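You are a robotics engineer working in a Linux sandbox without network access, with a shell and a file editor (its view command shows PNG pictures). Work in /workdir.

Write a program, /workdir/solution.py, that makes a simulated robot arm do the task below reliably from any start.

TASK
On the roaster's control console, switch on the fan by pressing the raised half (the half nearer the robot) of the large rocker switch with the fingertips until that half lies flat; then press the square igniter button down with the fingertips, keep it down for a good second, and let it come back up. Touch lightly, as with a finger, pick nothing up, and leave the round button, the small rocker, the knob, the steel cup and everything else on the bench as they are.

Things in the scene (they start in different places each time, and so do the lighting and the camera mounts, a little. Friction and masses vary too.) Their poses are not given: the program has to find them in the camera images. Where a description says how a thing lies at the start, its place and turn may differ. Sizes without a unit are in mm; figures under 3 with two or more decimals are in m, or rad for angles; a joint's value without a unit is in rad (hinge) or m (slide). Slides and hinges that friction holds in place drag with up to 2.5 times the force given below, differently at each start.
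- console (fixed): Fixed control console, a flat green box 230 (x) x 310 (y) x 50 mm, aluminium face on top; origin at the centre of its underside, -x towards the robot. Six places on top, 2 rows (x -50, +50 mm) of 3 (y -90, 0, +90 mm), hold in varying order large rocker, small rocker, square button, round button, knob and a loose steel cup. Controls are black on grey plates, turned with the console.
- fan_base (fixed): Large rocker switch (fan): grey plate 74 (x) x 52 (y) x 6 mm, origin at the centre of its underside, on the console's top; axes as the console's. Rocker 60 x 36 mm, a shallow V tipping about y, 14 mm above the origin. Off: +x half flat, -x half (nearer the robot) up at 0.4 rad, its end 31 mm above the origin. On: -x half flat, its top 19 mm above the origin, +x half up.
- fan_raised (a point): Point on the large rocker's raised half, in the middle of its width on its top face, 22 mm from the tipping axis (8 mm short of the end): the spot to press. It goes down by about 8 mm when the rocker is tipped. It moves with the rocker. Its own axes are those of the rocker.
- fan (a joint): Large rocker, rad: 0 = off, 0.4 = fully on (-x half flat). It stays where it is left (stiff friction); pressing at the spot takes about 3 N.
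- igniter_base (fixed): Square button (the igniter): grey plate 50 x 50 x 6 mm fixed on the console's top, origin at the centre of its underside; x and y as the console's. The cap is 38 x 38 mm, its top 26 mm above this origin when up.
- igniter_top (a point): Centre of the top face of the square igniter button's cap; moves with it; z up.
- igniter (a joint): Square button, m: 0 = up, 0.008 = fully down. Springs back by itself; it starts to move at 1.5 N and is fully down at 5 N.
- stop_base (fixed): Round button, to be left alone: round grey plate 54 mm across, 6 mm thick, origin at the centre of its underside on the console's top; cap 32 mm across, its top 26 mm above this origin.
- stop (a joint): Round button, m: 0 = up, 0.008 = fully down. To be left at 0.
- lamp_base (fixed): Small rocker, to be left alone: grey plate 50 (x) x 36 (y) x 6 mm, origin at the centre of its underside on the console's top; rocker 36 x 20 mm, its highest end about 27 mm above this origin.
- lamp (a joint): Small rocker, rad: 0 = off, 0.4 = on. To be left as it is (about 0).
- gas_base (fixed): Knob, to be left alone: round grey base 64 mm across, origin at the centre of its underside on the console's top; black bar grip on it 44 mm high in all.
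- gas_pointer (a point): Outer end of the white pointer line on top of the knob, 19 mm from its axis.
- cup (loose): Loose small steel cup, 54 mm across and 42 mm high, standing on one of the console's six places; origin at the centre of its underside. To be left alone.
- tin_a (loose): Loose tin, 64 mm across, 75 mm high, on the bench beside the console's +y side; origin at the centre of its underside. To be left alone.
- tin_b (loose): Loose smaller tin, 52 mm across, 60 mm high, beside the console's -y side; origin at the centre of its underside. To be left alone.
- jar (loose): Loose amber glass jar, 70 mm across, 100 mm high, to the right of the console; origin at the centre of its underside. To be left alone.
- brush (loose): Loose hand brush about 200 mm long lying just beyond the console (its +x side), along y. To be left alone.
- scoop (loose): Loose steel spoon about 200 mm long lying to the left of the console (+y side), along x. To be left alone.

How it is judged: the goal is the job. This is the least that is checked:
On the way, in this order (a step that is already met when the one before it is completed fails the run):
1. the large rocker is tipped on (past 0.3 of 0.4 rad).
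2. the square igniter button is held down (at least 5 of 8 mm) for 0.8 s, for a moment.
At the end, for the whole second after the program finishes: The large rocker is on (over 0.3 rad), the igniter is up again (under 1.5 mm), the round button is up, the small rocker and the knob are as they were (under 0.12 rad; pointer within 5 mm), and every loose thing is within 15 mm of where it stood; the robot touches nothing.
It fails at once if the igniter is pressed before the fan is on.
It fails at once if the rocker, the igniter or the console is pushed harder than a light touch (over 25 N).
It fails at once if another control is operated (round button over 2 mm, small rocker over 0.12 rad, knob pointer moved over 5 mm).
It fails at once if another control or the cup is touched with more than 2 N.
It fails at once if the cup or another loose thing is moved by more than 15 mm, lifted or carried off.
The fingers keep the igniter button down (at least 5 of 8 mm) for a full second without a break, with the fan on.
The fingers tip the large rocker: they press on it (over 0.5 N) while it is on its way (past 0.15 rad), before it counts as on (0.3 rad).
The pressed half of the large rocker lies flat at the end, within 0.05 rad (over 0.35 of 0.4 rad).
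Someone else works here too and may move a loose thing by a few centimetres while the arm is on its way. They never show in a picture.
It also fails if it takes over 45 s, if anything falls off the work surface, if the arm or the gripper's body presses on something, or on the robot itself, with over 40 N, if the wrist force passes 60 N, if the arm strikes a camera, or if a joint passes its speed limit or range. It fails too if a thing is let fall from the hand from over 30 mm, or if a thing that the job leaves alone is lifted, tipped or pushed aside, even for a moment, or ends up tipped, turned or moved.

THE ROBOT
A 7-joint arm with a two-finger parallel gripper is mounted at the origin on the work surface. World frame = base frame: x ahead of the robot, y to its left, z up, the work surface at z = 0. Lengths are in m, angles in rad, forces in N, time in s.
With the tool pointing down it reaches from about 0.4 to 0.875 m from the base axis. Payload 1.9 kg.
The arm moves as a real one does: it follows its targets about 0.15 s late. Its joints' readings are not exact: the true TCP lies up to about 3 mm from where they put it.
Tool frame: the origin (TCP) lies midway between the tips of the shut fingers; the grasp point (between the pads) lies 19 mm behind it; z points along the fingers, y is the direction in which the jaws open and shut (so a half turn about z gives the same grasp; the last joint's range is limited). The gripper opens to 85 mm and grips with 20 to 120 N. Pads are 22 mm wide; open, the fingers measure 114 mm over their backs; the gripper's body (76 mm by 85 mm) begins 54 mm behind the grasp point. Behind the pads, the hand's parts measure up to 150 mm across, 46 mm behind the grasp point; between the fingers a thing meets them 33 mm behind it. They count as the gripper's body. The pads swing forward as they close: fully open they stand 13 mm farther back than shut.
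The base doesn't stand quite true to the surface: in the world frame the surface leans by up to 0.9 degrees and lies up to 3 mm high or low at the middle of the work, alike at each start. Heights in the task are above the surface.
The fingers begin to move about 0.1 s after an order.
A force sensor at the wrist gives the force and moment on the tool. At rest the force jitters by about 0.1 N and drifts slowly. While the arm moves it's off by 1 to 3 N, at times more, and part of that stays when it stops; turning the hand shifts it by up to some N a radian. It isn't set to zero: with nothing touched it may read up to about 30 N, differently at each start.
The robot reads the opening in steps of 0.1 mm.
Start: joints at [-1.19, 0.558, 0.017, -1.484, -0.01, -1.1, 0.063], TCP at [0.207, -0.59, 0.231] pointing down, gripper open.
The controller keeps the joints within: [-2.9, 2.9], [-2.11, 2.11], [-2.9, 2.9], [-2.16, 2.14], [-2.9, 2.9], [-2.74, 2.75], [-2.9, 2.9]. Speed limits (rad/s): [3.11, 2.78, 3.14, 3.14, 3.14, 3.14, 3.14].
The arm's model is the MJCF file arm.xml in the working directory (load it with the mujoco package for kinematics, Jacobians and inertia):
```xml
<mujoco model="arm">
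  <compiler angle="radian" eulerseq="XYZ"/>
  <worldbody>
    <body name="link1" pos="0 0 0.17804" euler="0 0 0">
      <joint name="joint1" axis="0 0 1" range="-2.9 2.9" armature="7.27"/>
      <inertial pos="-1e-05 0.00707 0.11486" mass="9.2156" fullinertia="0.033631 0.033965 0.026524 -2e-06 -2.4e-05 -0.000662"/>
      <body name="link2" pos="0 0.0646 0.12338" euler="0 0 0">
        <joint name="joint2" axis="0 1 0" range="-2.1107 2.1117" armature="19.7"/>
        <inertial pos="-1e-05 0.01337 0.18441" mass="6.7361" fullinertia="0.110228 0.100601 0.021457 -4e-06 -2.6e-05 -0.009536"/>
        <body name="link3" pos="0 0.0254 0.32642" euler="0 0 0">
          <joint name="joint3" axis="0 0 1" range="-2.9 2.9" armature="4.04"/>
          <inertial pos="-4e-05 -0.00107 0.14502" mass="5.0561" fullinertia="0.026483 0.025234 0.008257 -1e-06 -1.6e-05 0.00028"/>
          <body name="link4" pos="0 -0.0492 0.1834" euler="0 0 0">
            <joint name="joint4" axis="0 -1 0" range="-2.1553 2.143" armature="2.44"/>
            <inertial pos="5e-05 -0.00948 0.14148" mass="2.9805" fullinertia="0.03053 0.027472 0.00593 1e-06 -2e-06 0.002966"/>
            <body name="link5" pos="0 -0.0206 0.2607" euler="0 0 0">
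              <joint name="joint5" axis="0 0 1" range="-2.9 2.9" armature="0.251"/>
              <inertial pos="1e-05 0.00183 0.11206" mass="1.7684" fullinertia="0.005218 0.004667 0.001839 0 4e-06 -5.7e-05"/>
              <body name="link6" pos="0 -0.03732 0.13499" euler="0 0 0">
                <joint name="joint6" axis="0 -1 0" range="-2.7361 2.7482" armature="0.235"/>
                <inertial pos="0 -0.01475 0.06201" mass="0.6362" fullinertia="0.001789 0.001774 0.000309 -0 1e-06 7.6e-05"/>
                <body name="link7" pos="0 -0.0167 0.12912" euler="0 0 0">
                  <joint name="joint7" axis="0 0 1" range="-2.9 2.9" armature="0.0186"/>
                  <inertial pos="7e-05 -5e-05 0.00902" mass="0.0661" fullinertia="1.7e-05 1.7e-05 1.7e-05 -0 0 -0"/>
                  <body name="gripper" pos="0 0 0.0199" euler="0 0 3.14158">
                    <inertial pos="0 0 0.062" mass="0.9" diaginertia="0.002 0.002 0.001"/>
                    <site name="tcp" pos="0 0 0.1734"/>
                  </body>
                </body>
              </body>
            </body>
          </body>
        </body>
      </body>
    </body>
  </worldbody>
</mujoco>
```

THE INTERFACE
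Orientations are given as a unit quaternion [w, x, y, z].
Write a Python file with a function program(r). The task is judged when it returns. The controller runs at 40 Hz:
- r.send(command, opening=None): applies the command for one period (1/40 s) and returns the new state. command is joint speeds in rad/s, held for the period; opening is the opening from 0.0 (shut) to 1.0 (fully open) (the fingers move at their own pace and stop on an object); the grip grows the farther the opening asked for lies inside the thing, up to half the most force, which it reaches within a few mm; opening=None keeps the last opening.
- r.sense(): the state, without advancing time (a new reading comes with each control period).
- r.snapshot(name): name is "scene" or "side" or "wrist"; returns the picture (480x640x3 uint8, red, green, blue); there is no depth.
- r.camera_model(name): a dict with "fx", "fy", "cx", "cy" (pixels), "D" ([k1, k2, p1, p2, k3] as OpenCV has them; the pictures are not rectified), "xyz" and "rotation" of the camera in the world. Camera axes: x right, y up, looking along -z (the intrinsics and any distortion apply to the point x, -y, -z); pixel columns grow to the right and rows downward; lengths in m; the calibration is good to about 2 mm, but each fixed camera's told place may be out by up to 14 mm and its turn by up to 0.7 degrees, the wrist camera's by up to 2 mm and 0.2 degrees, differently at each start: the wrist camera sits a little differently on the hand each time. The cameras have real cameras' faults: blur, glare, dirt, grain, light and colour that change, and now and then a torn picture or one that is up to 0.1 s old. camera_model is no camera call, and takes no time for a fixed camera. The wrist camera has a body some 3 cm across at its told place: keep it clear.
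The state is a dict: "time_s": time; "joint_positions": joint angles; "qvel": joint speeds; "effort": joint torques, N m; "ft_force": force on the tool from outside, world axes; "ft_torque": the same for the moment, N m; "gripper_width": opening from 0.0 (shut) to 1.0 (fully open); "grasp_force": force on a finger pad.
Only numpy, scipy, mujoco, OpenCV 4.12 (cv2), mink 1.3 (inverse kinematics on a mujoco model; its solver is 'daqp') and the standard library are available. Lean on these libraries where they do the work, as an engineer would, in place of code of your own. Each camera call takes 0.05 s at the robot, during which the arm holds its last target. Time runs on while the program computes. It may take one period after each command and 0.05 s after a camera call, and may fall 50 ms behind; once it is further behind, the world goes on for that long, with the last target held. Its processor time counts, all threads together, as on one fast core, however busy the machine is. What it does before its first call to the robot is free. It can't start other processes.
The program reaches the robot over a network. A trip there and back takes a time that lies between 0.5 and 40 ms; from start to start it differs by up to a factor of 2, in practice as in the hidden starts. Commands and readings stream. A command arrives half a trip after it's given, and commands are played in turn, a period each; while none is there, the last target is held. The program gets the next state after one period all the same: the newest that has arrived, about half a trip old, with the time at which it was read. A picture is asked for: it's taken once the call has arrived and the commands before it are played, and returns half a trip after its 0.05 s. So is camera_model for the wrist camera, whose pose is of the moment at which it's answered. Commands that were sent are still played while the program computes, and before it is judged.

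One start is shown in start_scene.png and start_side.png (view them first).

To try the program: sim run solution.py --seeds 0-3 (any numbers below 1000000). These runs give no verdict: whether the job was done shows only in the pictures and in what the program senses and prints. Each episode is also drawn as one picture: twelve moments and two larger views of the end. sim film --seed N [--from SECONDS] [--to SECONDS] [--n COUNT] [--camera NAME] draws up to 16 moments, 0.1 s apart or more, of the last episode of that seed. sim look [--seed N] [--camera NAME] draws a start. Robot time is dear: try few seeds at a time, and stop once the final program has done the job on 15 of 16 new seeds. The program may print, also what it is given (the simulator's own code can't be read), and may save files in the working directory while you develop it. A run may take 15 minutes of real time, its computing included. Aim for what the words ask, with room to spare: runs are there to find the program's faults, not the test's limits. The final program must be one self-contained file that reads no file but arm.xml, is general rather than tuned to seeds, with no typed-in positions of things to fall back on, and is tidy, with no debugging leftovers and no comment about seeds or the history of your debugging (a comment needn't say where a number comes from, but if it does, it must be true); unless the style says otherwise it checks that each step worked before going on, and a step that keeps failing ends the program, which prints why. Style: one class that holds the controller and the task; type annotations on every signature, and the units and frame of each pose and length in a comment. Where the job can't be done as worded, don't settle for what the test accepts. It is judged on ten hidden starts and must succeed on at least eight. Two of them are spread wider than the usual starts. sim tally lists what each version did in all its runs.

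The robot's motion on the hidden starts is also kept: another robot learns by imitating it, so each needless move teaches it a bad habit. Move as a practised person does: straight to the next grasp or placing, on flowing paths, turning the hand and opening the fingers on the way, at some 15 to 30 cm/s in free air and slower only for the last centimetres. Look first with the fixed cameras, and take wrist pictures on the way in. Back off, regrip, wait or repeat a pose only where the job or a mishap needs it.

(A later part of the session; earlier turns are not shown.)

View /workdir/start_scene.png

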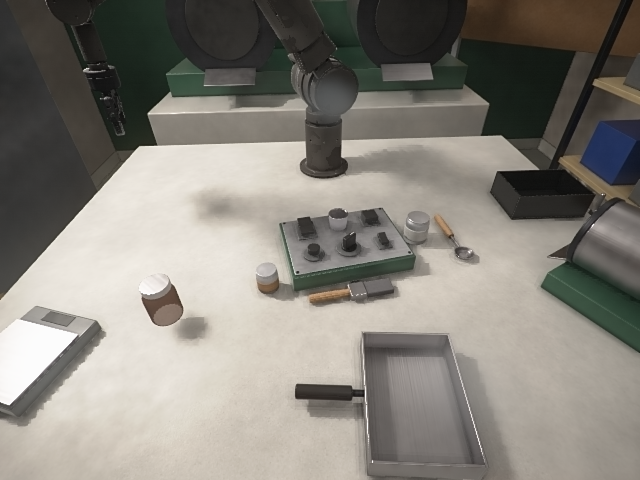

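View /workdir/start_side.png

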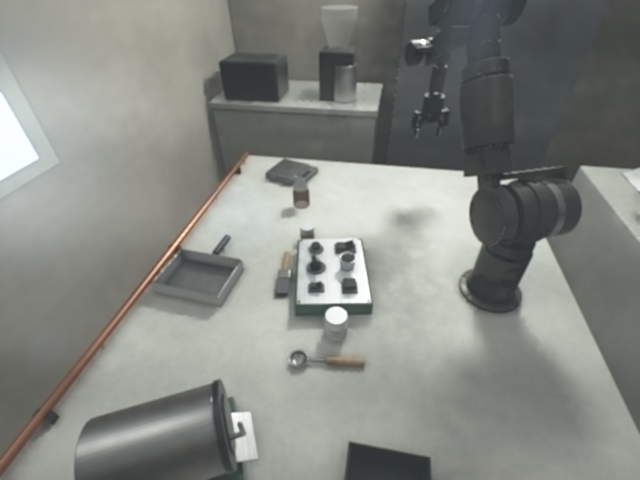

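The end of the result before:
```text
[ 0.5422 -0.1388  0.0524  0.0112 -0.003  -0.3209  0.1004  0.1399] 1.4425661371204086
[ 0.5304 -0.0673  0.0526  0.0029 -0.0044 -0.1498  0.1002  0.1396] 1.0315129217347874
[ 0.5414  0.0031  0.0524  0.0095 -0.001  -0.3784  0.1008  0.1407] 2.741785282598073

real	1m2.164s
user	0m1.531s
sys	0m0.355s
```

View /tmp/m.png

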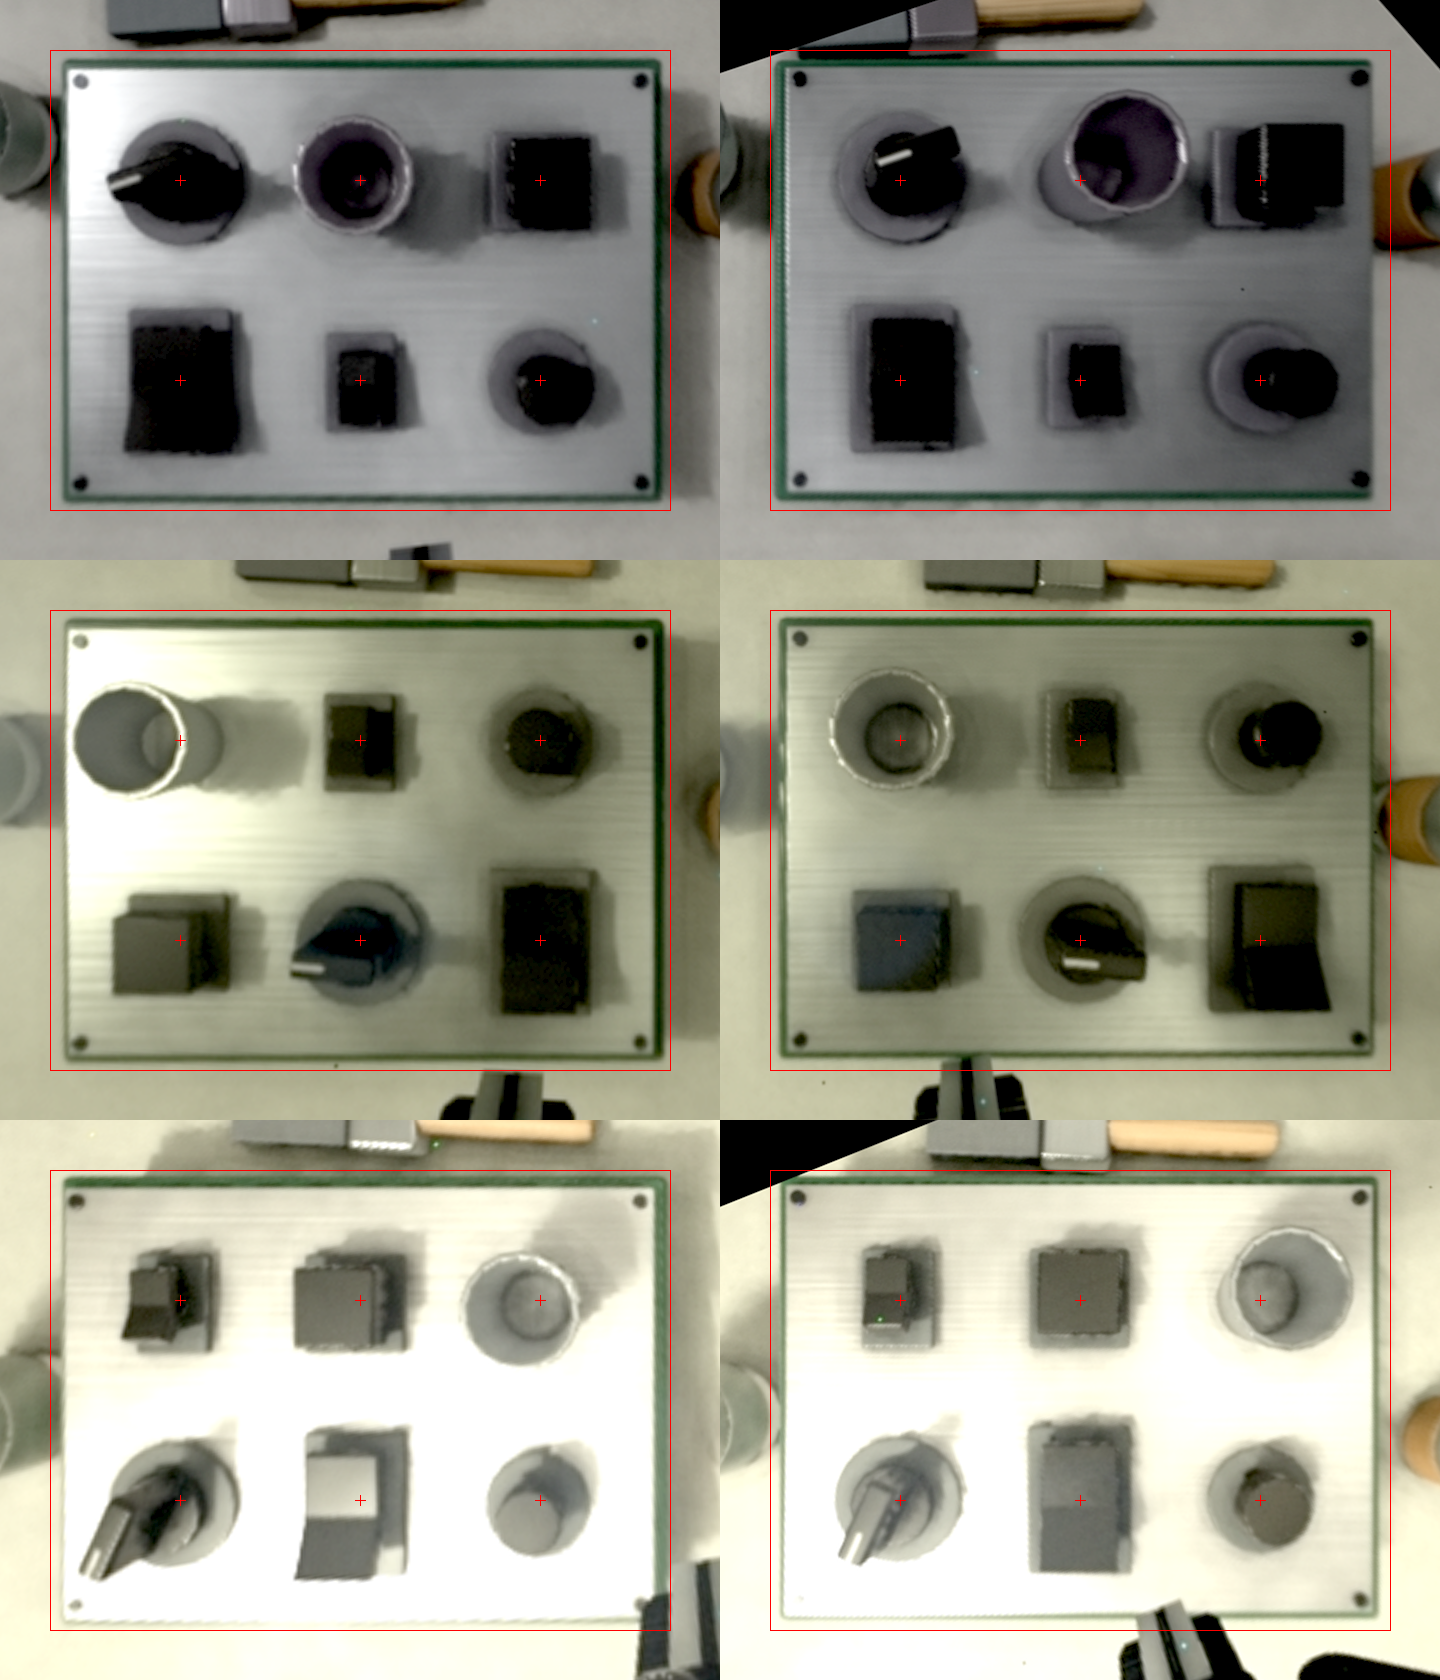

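```bash
cd /workdir; cat > vis.py <<'E'
from __future__ import annotations

import itertools
from typing import Any, Iterator

import cv2
import mujoco
import numpy as np
from scipy.spatial.transform import Rotation

Array = np.ndarray
# A camera is a dict: "xyz" (m, world), "axes" (columns right, down, ahead; world), "focal" and "centre" (pixels).
Camera = dict[str, Array]
# A console pose is [x, y, z, yaw] of the centre of its top face (m, rad; world frame).
# The console frame has its origin there, -x towards the robot and z up.

CONSOLE_HEIGHT = 0.050  # m above the bench
FACE_HALF = np.array([0.106, 0.146])  # m, console frame: half sizes of the aluminium face
SCREWS = np.array([[x, y, 0.0] for x in (-0.1, 0.1) for y in (-0.14, 0.14)])  # m, console frame
PLACES = np.array([[x, y, 0.0] for x in (-0.05, 0.05) for y in (-0.09, 0.0, 0.09)])  # m, console frame
KINDS = ("fan", "igniter", "stop", "lamp", "knob", "cup")
LAYOUTS = np.array(list(itertools.permutations(range(6))))  # each row: the place of every kind


def to_world(pose: Array, points: Array) -> Array:
    """Console-frame points (n, 3) in the world frame (m), for one pose (4,) or many (m, 4)."""
    x, y, z, yaw = np.moveaxis(pose[..., None], -2, 0)
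    cos, sin = np.cos(yaw), np.sin(yaw)
    px, py, pz = points.T
    return np.stack([x + cos * px - sin * py, y + sin * px + cos * py, z + pz], axis=-1)


def project(camera: Camera, points: Array) -> Array:
    """Pixels (column, row) of world points (m)."""
    local = (points - camera["xyz"]) @ camera["axes"]
    return local[..., :2] / np.maximum(local[..., 2:], 1e-3) * camera["focal"] + camera["centre"]


def sample(image: Array, pixels: Array, outside: float = 0.0) -> Array:
    """Image values at an (m, n, 2) array of pixels."""
    return cv2.remap(image, pixels.astype(np.float32), None, cv2.INTER_LINEAR, borderValue=outside)


def blur(image: Array, sigma: float) -> Array:
    return cv2.GaussianBlur(image, (0, 0), sigma)


def channels(picture: Array) -> tuple[Array, Array]:
    """Log brightness and greenness; a change of light or tint only adds a constant to either."""
    red, green, blue = cv2.split(cv2.LUT(picture, np.log(np.arange(256, dtype=np.float32) + 8)))
    return (red + green + blue) / 3, green - 0.7 * red - 0.3 * blue


def find_console(views: list[tuple[Camera, Array]]) -> Array:
    """Rough console pose: six dark controls inside green walls, sought in top views of the bench."""
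    step, reach = 0.006, 36  # m per cell of the top view; cells from the template's middle to its edge
    xs, ys = np.arange(0.1, 1.05, step), np.arange(-0.62, 0.62, step)  # m, world: the bench
    grid = np.stack(np.meshgrid(xs, ys, indexing="ij"), axis=-1)
    dark, green = np.zeros((2, len(xs), len(ys)), np.float32)
    for camera, picture in views:
        light, tint = (blur(c, 1.0) for c in channels(picture))
        at_caps, at_walls = (project(camera, np.insert(grid, 2, z, axis=-1))
                             for z in (CONSOLE_HEIGHT + 0.014, CONSOLE_HEIGHT / 2))
        light, tint = sample(light, at_caps, np.median(light[::4, ::4]).item()), sample(tint - np.median(tint[::4, ::4]), at_walls)
        dark += np.clip(blur(light, 6.0) - blur(light, 1.5), -0.3, 0.3)
        green += np.clip(tint, 0.0, 0.25)
    cells = np.mgrid[-reach:reach + 1, -reach:reach + 1] * step
    best, pose = -np.inf, np.zeros(4)
    for yaw in np.radians(np.arange(-60, 61, 4)):
        x = np.cos(yaw) * cells[0] + np.sin(yaw) * cells[1]
        y = np.cos(yaw) * cells[1] - np.sin(yaw) * cells[0]
        beyond = np.maximum(np.abs(x) - FACE_HALF[0], np.abs(y) - FACE_HALF[1])
        walls = np.exp(-(beyond / 0.022) ** 2)
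        caps = np.exp(-((np.abs(x) - 0.05) ** 2 + np.minimum(np.abs(y), np.abs(np.abs(y) - 0.09)) ** 2) / 0.025 ** 2)
        caps = (caps - caps[beyond < 0].mean()) * (beyond < 0)
        score = sum(cv2.matchTemplate(image, shape.astype(np.float32), cv2.TM_CCOEFF_NORMED) for image, shape in ((dark, caps), (green, walls)))
        _, peak, _, (column, row) = cv2.minMaxLoc(score)
        if peak > best:
            best, pose = peak, np.array([xs[row + reach], ys[column + reach], CONSOLE_HEIGHT, yaw])
    return pose


def outline_points() -> tuple[Array, Array]:
    """Points on the edge of the aluminium face (m, console frame) and the outward directions there."""
    points, normals = [], []
    for axis, sign in itertools.product((0, 1), (-1, 1)):
        for along in np.linspace(-0.95, 0.95, 14):
            points.append(np.append(np.roll([sign, along], axis) * FACE_HALF, 0.0))
            normals.append(np.append(np.roll([sign, 0.0], axis), 0.0))
    return np.array(points), np.array(normals)


OUTLINE, OUTWARD = outline_points()


def fit_console(camera: Camera, picture: Array, clear: Array, guess: Array, span: Array) -> tuple[Array, float]:
    """The pose within about span of the guess that best fits the green rim and the four screws."""
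    light, tint = channels(picture)
    rim = blur(2.0 * tint - light, 0.8)
    dots = blur(light, 3.0) - blur(light, 1.0)
    pixel = np.linalg.norm(camera["xyz"] - guess[:3]) / camera["focal"][0]  # m that a pixel covers
    pose = guess
    for level in range(6):
        reach = span / 2.0 ** level
        counts = (9, 9, 1, 5) if level == 0 else (5, 5, 3, 3)
        axes = [np.linspace(-r, r, n) if r > 0 and n > 1 else [0.0] for r, n in zip(reach, counts)]
        if level: axes[2] = np.array(axes[2]) * 2; 
        poses = pose + np.stack(np.meshgrid(*axes), axis=-1).reshape(-1, 4)
        gap = max(1.3 * pixel, reach[0] / 5)
        inner, outer, screws = (project(camera, to_world(poses, p)) for p in (OUTLINE - gap * OUTWARD, OUTLINE + gap * OUTWARD, SCREWS))
        seen = sample(clear, outer) * sample(clear, inner)
        edges = np.tanh((sample(rim, outer) - sample(rim, inner)) / 0.6) * seen
        spots = np.tanh(sample(dots, screws) / 0.3) * sample(clear, screws)
        score = edges.sum(axis=1) + 3.0 * spots.sum(axis=1)
        best = np.argmax(score)
        pose = poses[best]
    return pose, float(edges[best].sum() / max(seen[best].sum(), 20.0))


def prism(outline: Array, low: float, high: float) -> Array:
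    return np.vstack([np.insert(outline, 2, z, axis=1) for z in (low, high)])


def box(length: float, width: float, low: float, high: float) -> Array:
    return prism(np.array([[1, 1], [1, -1], [-1, -1], [-1, 1]]) * [length / 2, width / 2], low, high)


def drum(diameter: float, low: float, high: float) -> Array:
    angles = np.linspace(0, 2 * np.pi, 16, endpoint=False)
    return prism(np.column_stack([np.cos(angles), np.sin(angles)]) * diameter / 2, low, high)


def rocker(length: float, width: float, top: float) -> list[Array]:
    flat = box(length / 2, width, -0.008, 0.005) + [length / 4, 0, 0]
    raised = Rotation.from_euler("y", 0.4).apply(flat * [-1, 1, 1])
    return [half + [0, 0, top - 0.005] for half in (flat, raised)]


def control_shapes() -> list[tuple[int, list[list[Array]]]]:
    """(kind, [plate, body, top]) - convex solids, m above the place, console axes."""
    fan, lamp = rocker(0.060, 0.036, 0.019), rocker(0.036, 0.020, 0.019)
    shapes = [
        (0, [[box(0.074, 0.052, 0, 0.006)], fan, [h[4:] for h in fan]]),
        (1, [[box(0.050, 0.050, 0, 0.006)], [box(0.038, 0.038, 0.006, 0.026)], [box(0.038, 0.038, 0.026, 0.026)]]),
        (2, [[drum(0.054, 0, 0.006)], [drum(0.032, 0.006, 0.026)], [drum(0.032, 0.026, 0.026)]]),
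        (3, [[box(0.050, 0.036, 0, 0.006)], lamp, [h[4:] for h in lamp]]),
        (5, [[drum(0.048, 0, 0.002), np.vstack([drum(0.046, 0, 0), drum(0.054, 0.042, 0.042)])], [drum(0.055, 0.042, 0.042)], [drum(0.048, 0.042, 0.042)]]),
    ]
    for angle in np.arange(6) * np.pi / 6:
        bar = Rotation.from_euler("z", angle).apply(box(0.042, 0.014, 0.012, 0.044))
        shapes.append((4, [[drum(0.064, 0, 0.005)], [drum(0.042, 0.005, 0.014), bar], [bar[4:]]]))
    return shapes


SHAPES = control_shapes()
CELL = box(0.088, 0.074, 0.0, 0.022)


def misfits(camera: Camera, light: Array, clear: Array, pose: Array, place: Array) -> Array:
    """How badly each kind explains the picture at a place: the log of the variance left by its drawing."""
    cell = project(camera, to_world(pose, CELL + place))
    low, size = cell.min(axis=0), 40
    scale = size / np.ptp(cell, axis=0).max()

    def draw(solids: list[Array]) -> Array:
        mask = np.zeros((size, size), np.uint8)
        for solid in solids:
            corners = (project(camera, to_world(pose, solid + place)) - low) * scale * 2 + 0.5
            big = np.zeros((2 * size, 2 * size), np.uint8)
            cv2.fillConvexPoly(big, cv2.convexHull(np.rint(corners * 16).astype(np.int32)), 255, cv2.LINE_8, 4)
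            mask = np.maximum(mask, cv2.resize(big, (size, size), interpolation=cv2.INTER_AREA))
        return blur(mask.astype(np.float32) / 255, max(0.7, scale))

    grid = np.stack(np.meshgrid(np.arange(size), np.arange(size)), axis=-1)
    inside = draw([CELL]) > 0.5
    used = inside & (sample(clear, grid / scale + low) > 0.99)
    costs = np.zeros(len(KINDS))
    if used.sum() < 0.9 * inside.sum():
        return costs
    shifts = np.array(list(itertools.product((-1, 0, 1), repeat=2))) * 0.7
    values = sample(light, grid[used] / scale + low + shifts[:, None]).T
    shading = np.column_stack([np.ones(used.sum()), grid[used] / size])
    costs[:] = np.inf
    for kind, parts in SHAPES:
        basis = np.column_stack([shading] + [draw(part)[used] for part in parts])
        left = values - basis @ np.linalg.solve(basis.T @ basis + 1e-3 * np.eye(6), basis.T @ values)
        costs[kind] = min(costs[kind], np.log(left.var(axis=0).min() + 1e-4))
    return costs - costs.min()


def read_layout(costs: Array) -> tuple[int, int, float]:
    totals = costs[LAYOUTS, np.arange(len(KINDS))].sum(axis=1)
    best = LAYOUTS[np.argmin(totals)]
    rivals = (LAYOUTS[:, :2] != best[:2]).any(axis=1)
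    return int(best[0]), int(best[1]), float(totals[rivals].min() - totals.min())


def mk(c):
    return dict(xyz=np.array(c['xyz']), axes=Rotation.from_quat(c['rotation'], scalar_first=True).as_matrix() * [1, -1, -1], focal=np.array([c['fx'], c['fy']]), centre=np.array([c['cx'], c['cy']]))
E
cat > t1.py <<'E'
from vis import *
import pickle,time,glob
cv2.setNumThreads(1)
np.set_printoptions(precision=3,suppress=True,linewidth=160)
D=[pickle.load(open(f,'rb')) for f in sorted(glob.glob('data/p1*'))]
nom={}
for n in('scene','side'):
    c=dict(D[0]['cams'][n]); c['xyz']=np.mean([d['cams'][n]['xyz'] for d in D],0); c['rotation']=Rotation.from_quat([d['cams'][n]['rotation'] for d in D],scalar_first=True).mean().as_quat(scalar_first=True); nom[n]=mk(c)
sets=[(f'd{i}',[(mk(d['cams'][n]),d[n]) for n in('scene','side')]) for i,d in enumerate(D)]
sets+=[(s,[(nom[n],cv2.imread(f'looks/{s}_{n}.png')[...,::-1].copy()) for n in('scene','side')]) for s in range(100,130)]
clear=np.ones((480,640),'f4'); tiles=[]
for name,views in sets:
    t=time.time(); g=find_console(views); t1=time.time()-t; C=[];out=[]
    for cam,pic in views:
        if not isinstance(name,str): g=find_console([(cam,pic)])
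        t=time.time();p,q=fit_console(cam,pic,clear,g,np.array([.024,.024,0,.08]));t2=time.time()-t
        t=time.time();L=channels(pic)[0];c=np.array([misfits(cam,L,clear,p,pl) for pl in PLACES]);t3=time.time()-t
        C.append(c); out.append(f'{p} q{q:.2f} {read_layout(c)[:2]} {read_layout(c)[2]:.2f}')
        ctr=project(cam,p[:3]); o=ctr-[80,60]
        im=cv2.warpAffine(pic,np.array([[2,0,-2*o[0]],[0,2,-2*o[1]]]),(320,240),flags=cv2.INTER_CUBIC)
        for u in project(cam,to_world(p,OUTLINE)): cv2.circle(im,tuple(np.rint((u-o)*2).astype(int)),0,(255,0,0))
        tiles.append((im,project(cam,to_world(p,PLACES))*2-o*2))
    f,i,m=read_layout(C[0]+C[1]); print(name,*out,'|',f,i,round(m,2),np.array([t1,t2,t3]))
    for im,u in tiles[-2:]:
        cv2.putText(im,'F',tuple(u[f].astype(int)+[14,10]),0,.45,(255,255,0));cv2.putText(im,'I',tuple(u[i].astype(int)+[14,10]),0,.45,(0,255,255));cv2.putText(im,str(name),(3,15),0,.5,(255,0,0))
T=[t[0] for t in tiles]; T+=[T[0]*0]*(-len(T)%36)
for j in range(len(T)//36): cv2.imwrite(f'/tmp/m{j}.png',np.vstack([np.hstack(T[36*j+6*k:36*j+6*k+6]) for k in range(6)])[...,::-1])
E
OMP_NUM_THREADS=1 python t1.py
```

View /tmp/m0.png

View /tmp/m1.png

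```text
d0 [ 0.552 -0.137  0.05  -0.317] q0.13 (2, 3) 0.01 [ 0.547 -0.129  0.05  -0.387] q0.14 (2, 0) 0.13 | 2 0 0.06 [0.044 0.011 0.022]
d1 [ 0.538 -0.057  0.05  -0.137] q0.15 (0, 1) 0.17 [ 0.55  -0.042  0.05  -0.162] q0.05 (0, 2) 0.60 | 0 2 0.95 [0.038 0.01  0.02 ]
d2 [ 0.531  0.007  0.05  -0.379] q0.43 (1, 4) 0.35 [ 0.54   0.023  0.05  -0.391] q0.27 (1, 4) 0.95 | 1 4 1.3 [0.037 0.009 0.02 ]
d3 [0.495 0.14  0.05  0.294] q0.49 (4, 3) 0.72 [0.482 0.146 0.05  0.292] q0.19 (4, 3) 0.22 | 4 3 0.94 [0.038 0.011 0.023]
100 [0.567 0.1   0.05  0.05 ] q0.33 (0, 5) 0.09 [0.533 0.131 0.05  0.04 ] q0.40 (0, 5) 1.61 | 0 5 1.83 [0.039 0.01  0.022]
101 [ 0.561 -0.027  0.05  -0.015] q0.29 (2, 1) 0.14 [ 0.517 -0.01   0.05   0.057] q0.35 (2, 5) 0.56 | 2 5 0.45 [0.039 0.009 0.023]
102 [ 0.511  0.063  0.05  -0.11 ] q0.12 (2, 5) 0.01 [0.514 0.099 0.05  0.   ] q0.32 (2, 3) 0.28 | 2 3 0.29 [0.039 0.009 0.022]
103 [ 0.513 -0.1    0.05   0.174] q0.41 (3, 0) 0.13 [ 0.493 -0.087  0.05   0.224] q0.12 (3, 0) 0.42 | 3 0 0.39 [0.038 0.009 0.023]
104 [ 0.471  0.035  0.05  -0.377] q0.27 (4, 2) 0.05 [ 0.468  0.015  0.05  -0.297] q0.36 (4, 5) 0.52 | 4 5 0.88 [0.038 0.009 0.021]
105 [0.532 0.039 0.05  0.207] q0.26 (1, 2) 0.03 [0.513 0.023 0.05  0.249] q0.23 (1, 2) 0.18 | 1 2 0.19 [0.039 0.009 0.023]
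106 [0.517 0.085 0.05  0.037] q0.37 (2, 5) 0.04 [0.497 0.108 0.05  0.007] q0.15 (2, 5) 0.21 | 2 5 0.5 [0.038 0.009 0.022]
107 [ 0.584 -0.071  0.05  -0.057] q0.59 (5, 1) 0.30 [ 0.599 -0.063  0.05  -0.062] q0.14 (5, 2) 0.29 | 5 1 0.17 [0.037 0.009 0.022]
108 [ 0.538  0.012  0.05  -0.327] q0.32 (4, 2) 0.49 [ 0.52  -0.007  0.05  -0.292] q0.33 (4, 3) 0.16 | 4 2 0.33 [0.039 0.009 0.02 ]
109 [ 0.579  0.045  0.05  -0.062] q0.23 (2, 3) 0.89 [0.585 0.045 0.05  0.02 ] q0.25 (2, 3) 0.44 | 2 3 1.32 [0.039 0.009 0.021]
110 [ 0.561  0.063  0.05  -0.155] q0.29 (2, 0) 0.00 [ 0.544  0.066  0.05  -0.094] q0.28 (2, 0) 0.04 | 2 0 0.15 [0.038 0.009 0.021]
111 [ 0.609 -0.029  0.05   0.396] q0.23 (3, 2) 0.16 [ 0.603 -0.01   0.05   0.446] q0.17 (3, 2) 0.31 | 3 2 0.55 [0.038 0.009 0.021]
112 [ 0.522  0.132  0.05  -0.579] q0.24 (1, 5) 0.38 [ 0.522  0.121  0.05  -0.566] q0.32 (1, 5) 0.39 | 1 5 0.84 [0.037 0.009 0.02 ]
113 [ 0.576 -0.087  0.05  -0.142] q0.36 (2, 3) 0.06 [ 0.543 -0.098  0.05  -0.107] q0.21 (1, 3) 0.52 | 1 3 0.59 [0.037 0.009 0.021]
114 [ 0.638 -0.191  0.05  -0.005] q0.27 (0, 2) 0.08 [ 0.648 -0.179  0.05   0.003] q0.05 (5, 2) 0.06 | 0 2 0.26 [0.038 0.009 0.02 ]
115 [0.592 0.108 0.05  0.506] q0.36 (3, 1) 0.01 [0.556 0.089 0.05  0.504] q0.25 (3, 4) 0.47 | 3 4 0.77 [0.036 0.009 0.021]
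116 [ 0.496 -0.002  0.05   0.14 ] q0.21 (0, 4) 0.07 [0.487 0.006 0.05  0.182] q0.23 (0, 4) 0.69 | 0 4 1.05 [0.038 0.009 0.022]
117 [ 0.555 -0.112  0.05  -0.374] q0.36 (0, 5) 0.28 [ 0.553 -0.068  0.05  -0.374] q0.29 (0, 5) 0.02 | 0 5 0.54 [0.039 0.009 0.021]
118 [ 0.556  0.155  0.05  -0.309] q0.33 (4, 0) 0.06 [ 0.547  0.129  0.05  -0.242] q0.31 (4, 3) 1.33 | 4 3 1.33 [0.038 0.01  0.021]
119 [0.577 0.049 0.05  0.05 ] q0.48 (4, 0) 0.41 [0.582 0.028 0.05  0.115] q0.31 (4, 0) 0.38 | 4 0 1.61 [0.039 0.009 0.022]
120 [ 0.538 -0.158  0.05  -0.065] q0.50 (4, 2) 0.53 [ 0.548 -0.173  0.05  -0.075] q0.26 (4, 2) 0.19 | 4 2 1.25 [0.038 0.009 0.021]
121 [ 0.565  0.03   0.05  -0.269] q0.30 (5, 4) 0.90 [ 0.53   0.033  0.05  -0.194] q0.31 (5, 1) 0.04 | 5 4 0.87 [0.039 0.009 0.022]
122 [ 0.567 -0.083  0.05  -0.112] q0.24 (3, 4) 0.67 [ 0.558 -0.068  0.05  -0.09 ] q0.33 (3, 4) 0.26 | 3 4 0.93 [0.039 0.009 0.021]
123 [ 0.543 -0.077  0.05  -0.003] q0.09 (0, 5) 0.11 [ 0.525 -0.081  0.05  -0.035] q0.24 (0, 5) 0.65 | 0 5 1.12 [0.039 0.009 0.022]
124 [ 0.565 -0.002  0.05   0.362] q0.29 (2, 0) 0.10 [ 0.544 -0.013  0.05   0.347] q0.40 (2, 1) 1.30 | 2 1 1.2 [0.04  0.009 0.022]
125 [0.558 0.004 0.05  0.107] q0.19 (2, 1) 0.01 [ 0.539 -0.02   0.05   0.117] q0.14 (2, 1) 0.19 | 2 1 0.21 [0.038 0.009 0.023]
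126 [ 0.522  0.078  0.05  -0.042] q0.29 (0, 4) 0.13 [ 0.516  0.068  0.05  -0.025] q0.20 (0, 1) 0.09 | 0 4 0.33 [0.039 0.009 0.022]
127 [0.573 0.005 0.05  0.711] q0.30 (3, 2) 0.01 [0.528 0.018 0.05  0.688] q0.20 (3, 0) 0.02 | 3 0 0.11 [0.038 0.009 0.021]
128 [0.488 0.086 0.05  0.247] q0.29 (0, 4) 0.36 [0.506 0.059 0.05  0.282] q0.33 (0, 4) 0.46 | 0 4 1.17 [0.039 0.009 0.023]
129 [ 0.54  -0.177  0.05   0.334] q0.39 (1, 0) 0.03 [ 0.505 -0.165  0.05   0.324] q0.17 (1, 2) 0.78 | 1 2 1.03 [0.04  0.009 0.024]
```

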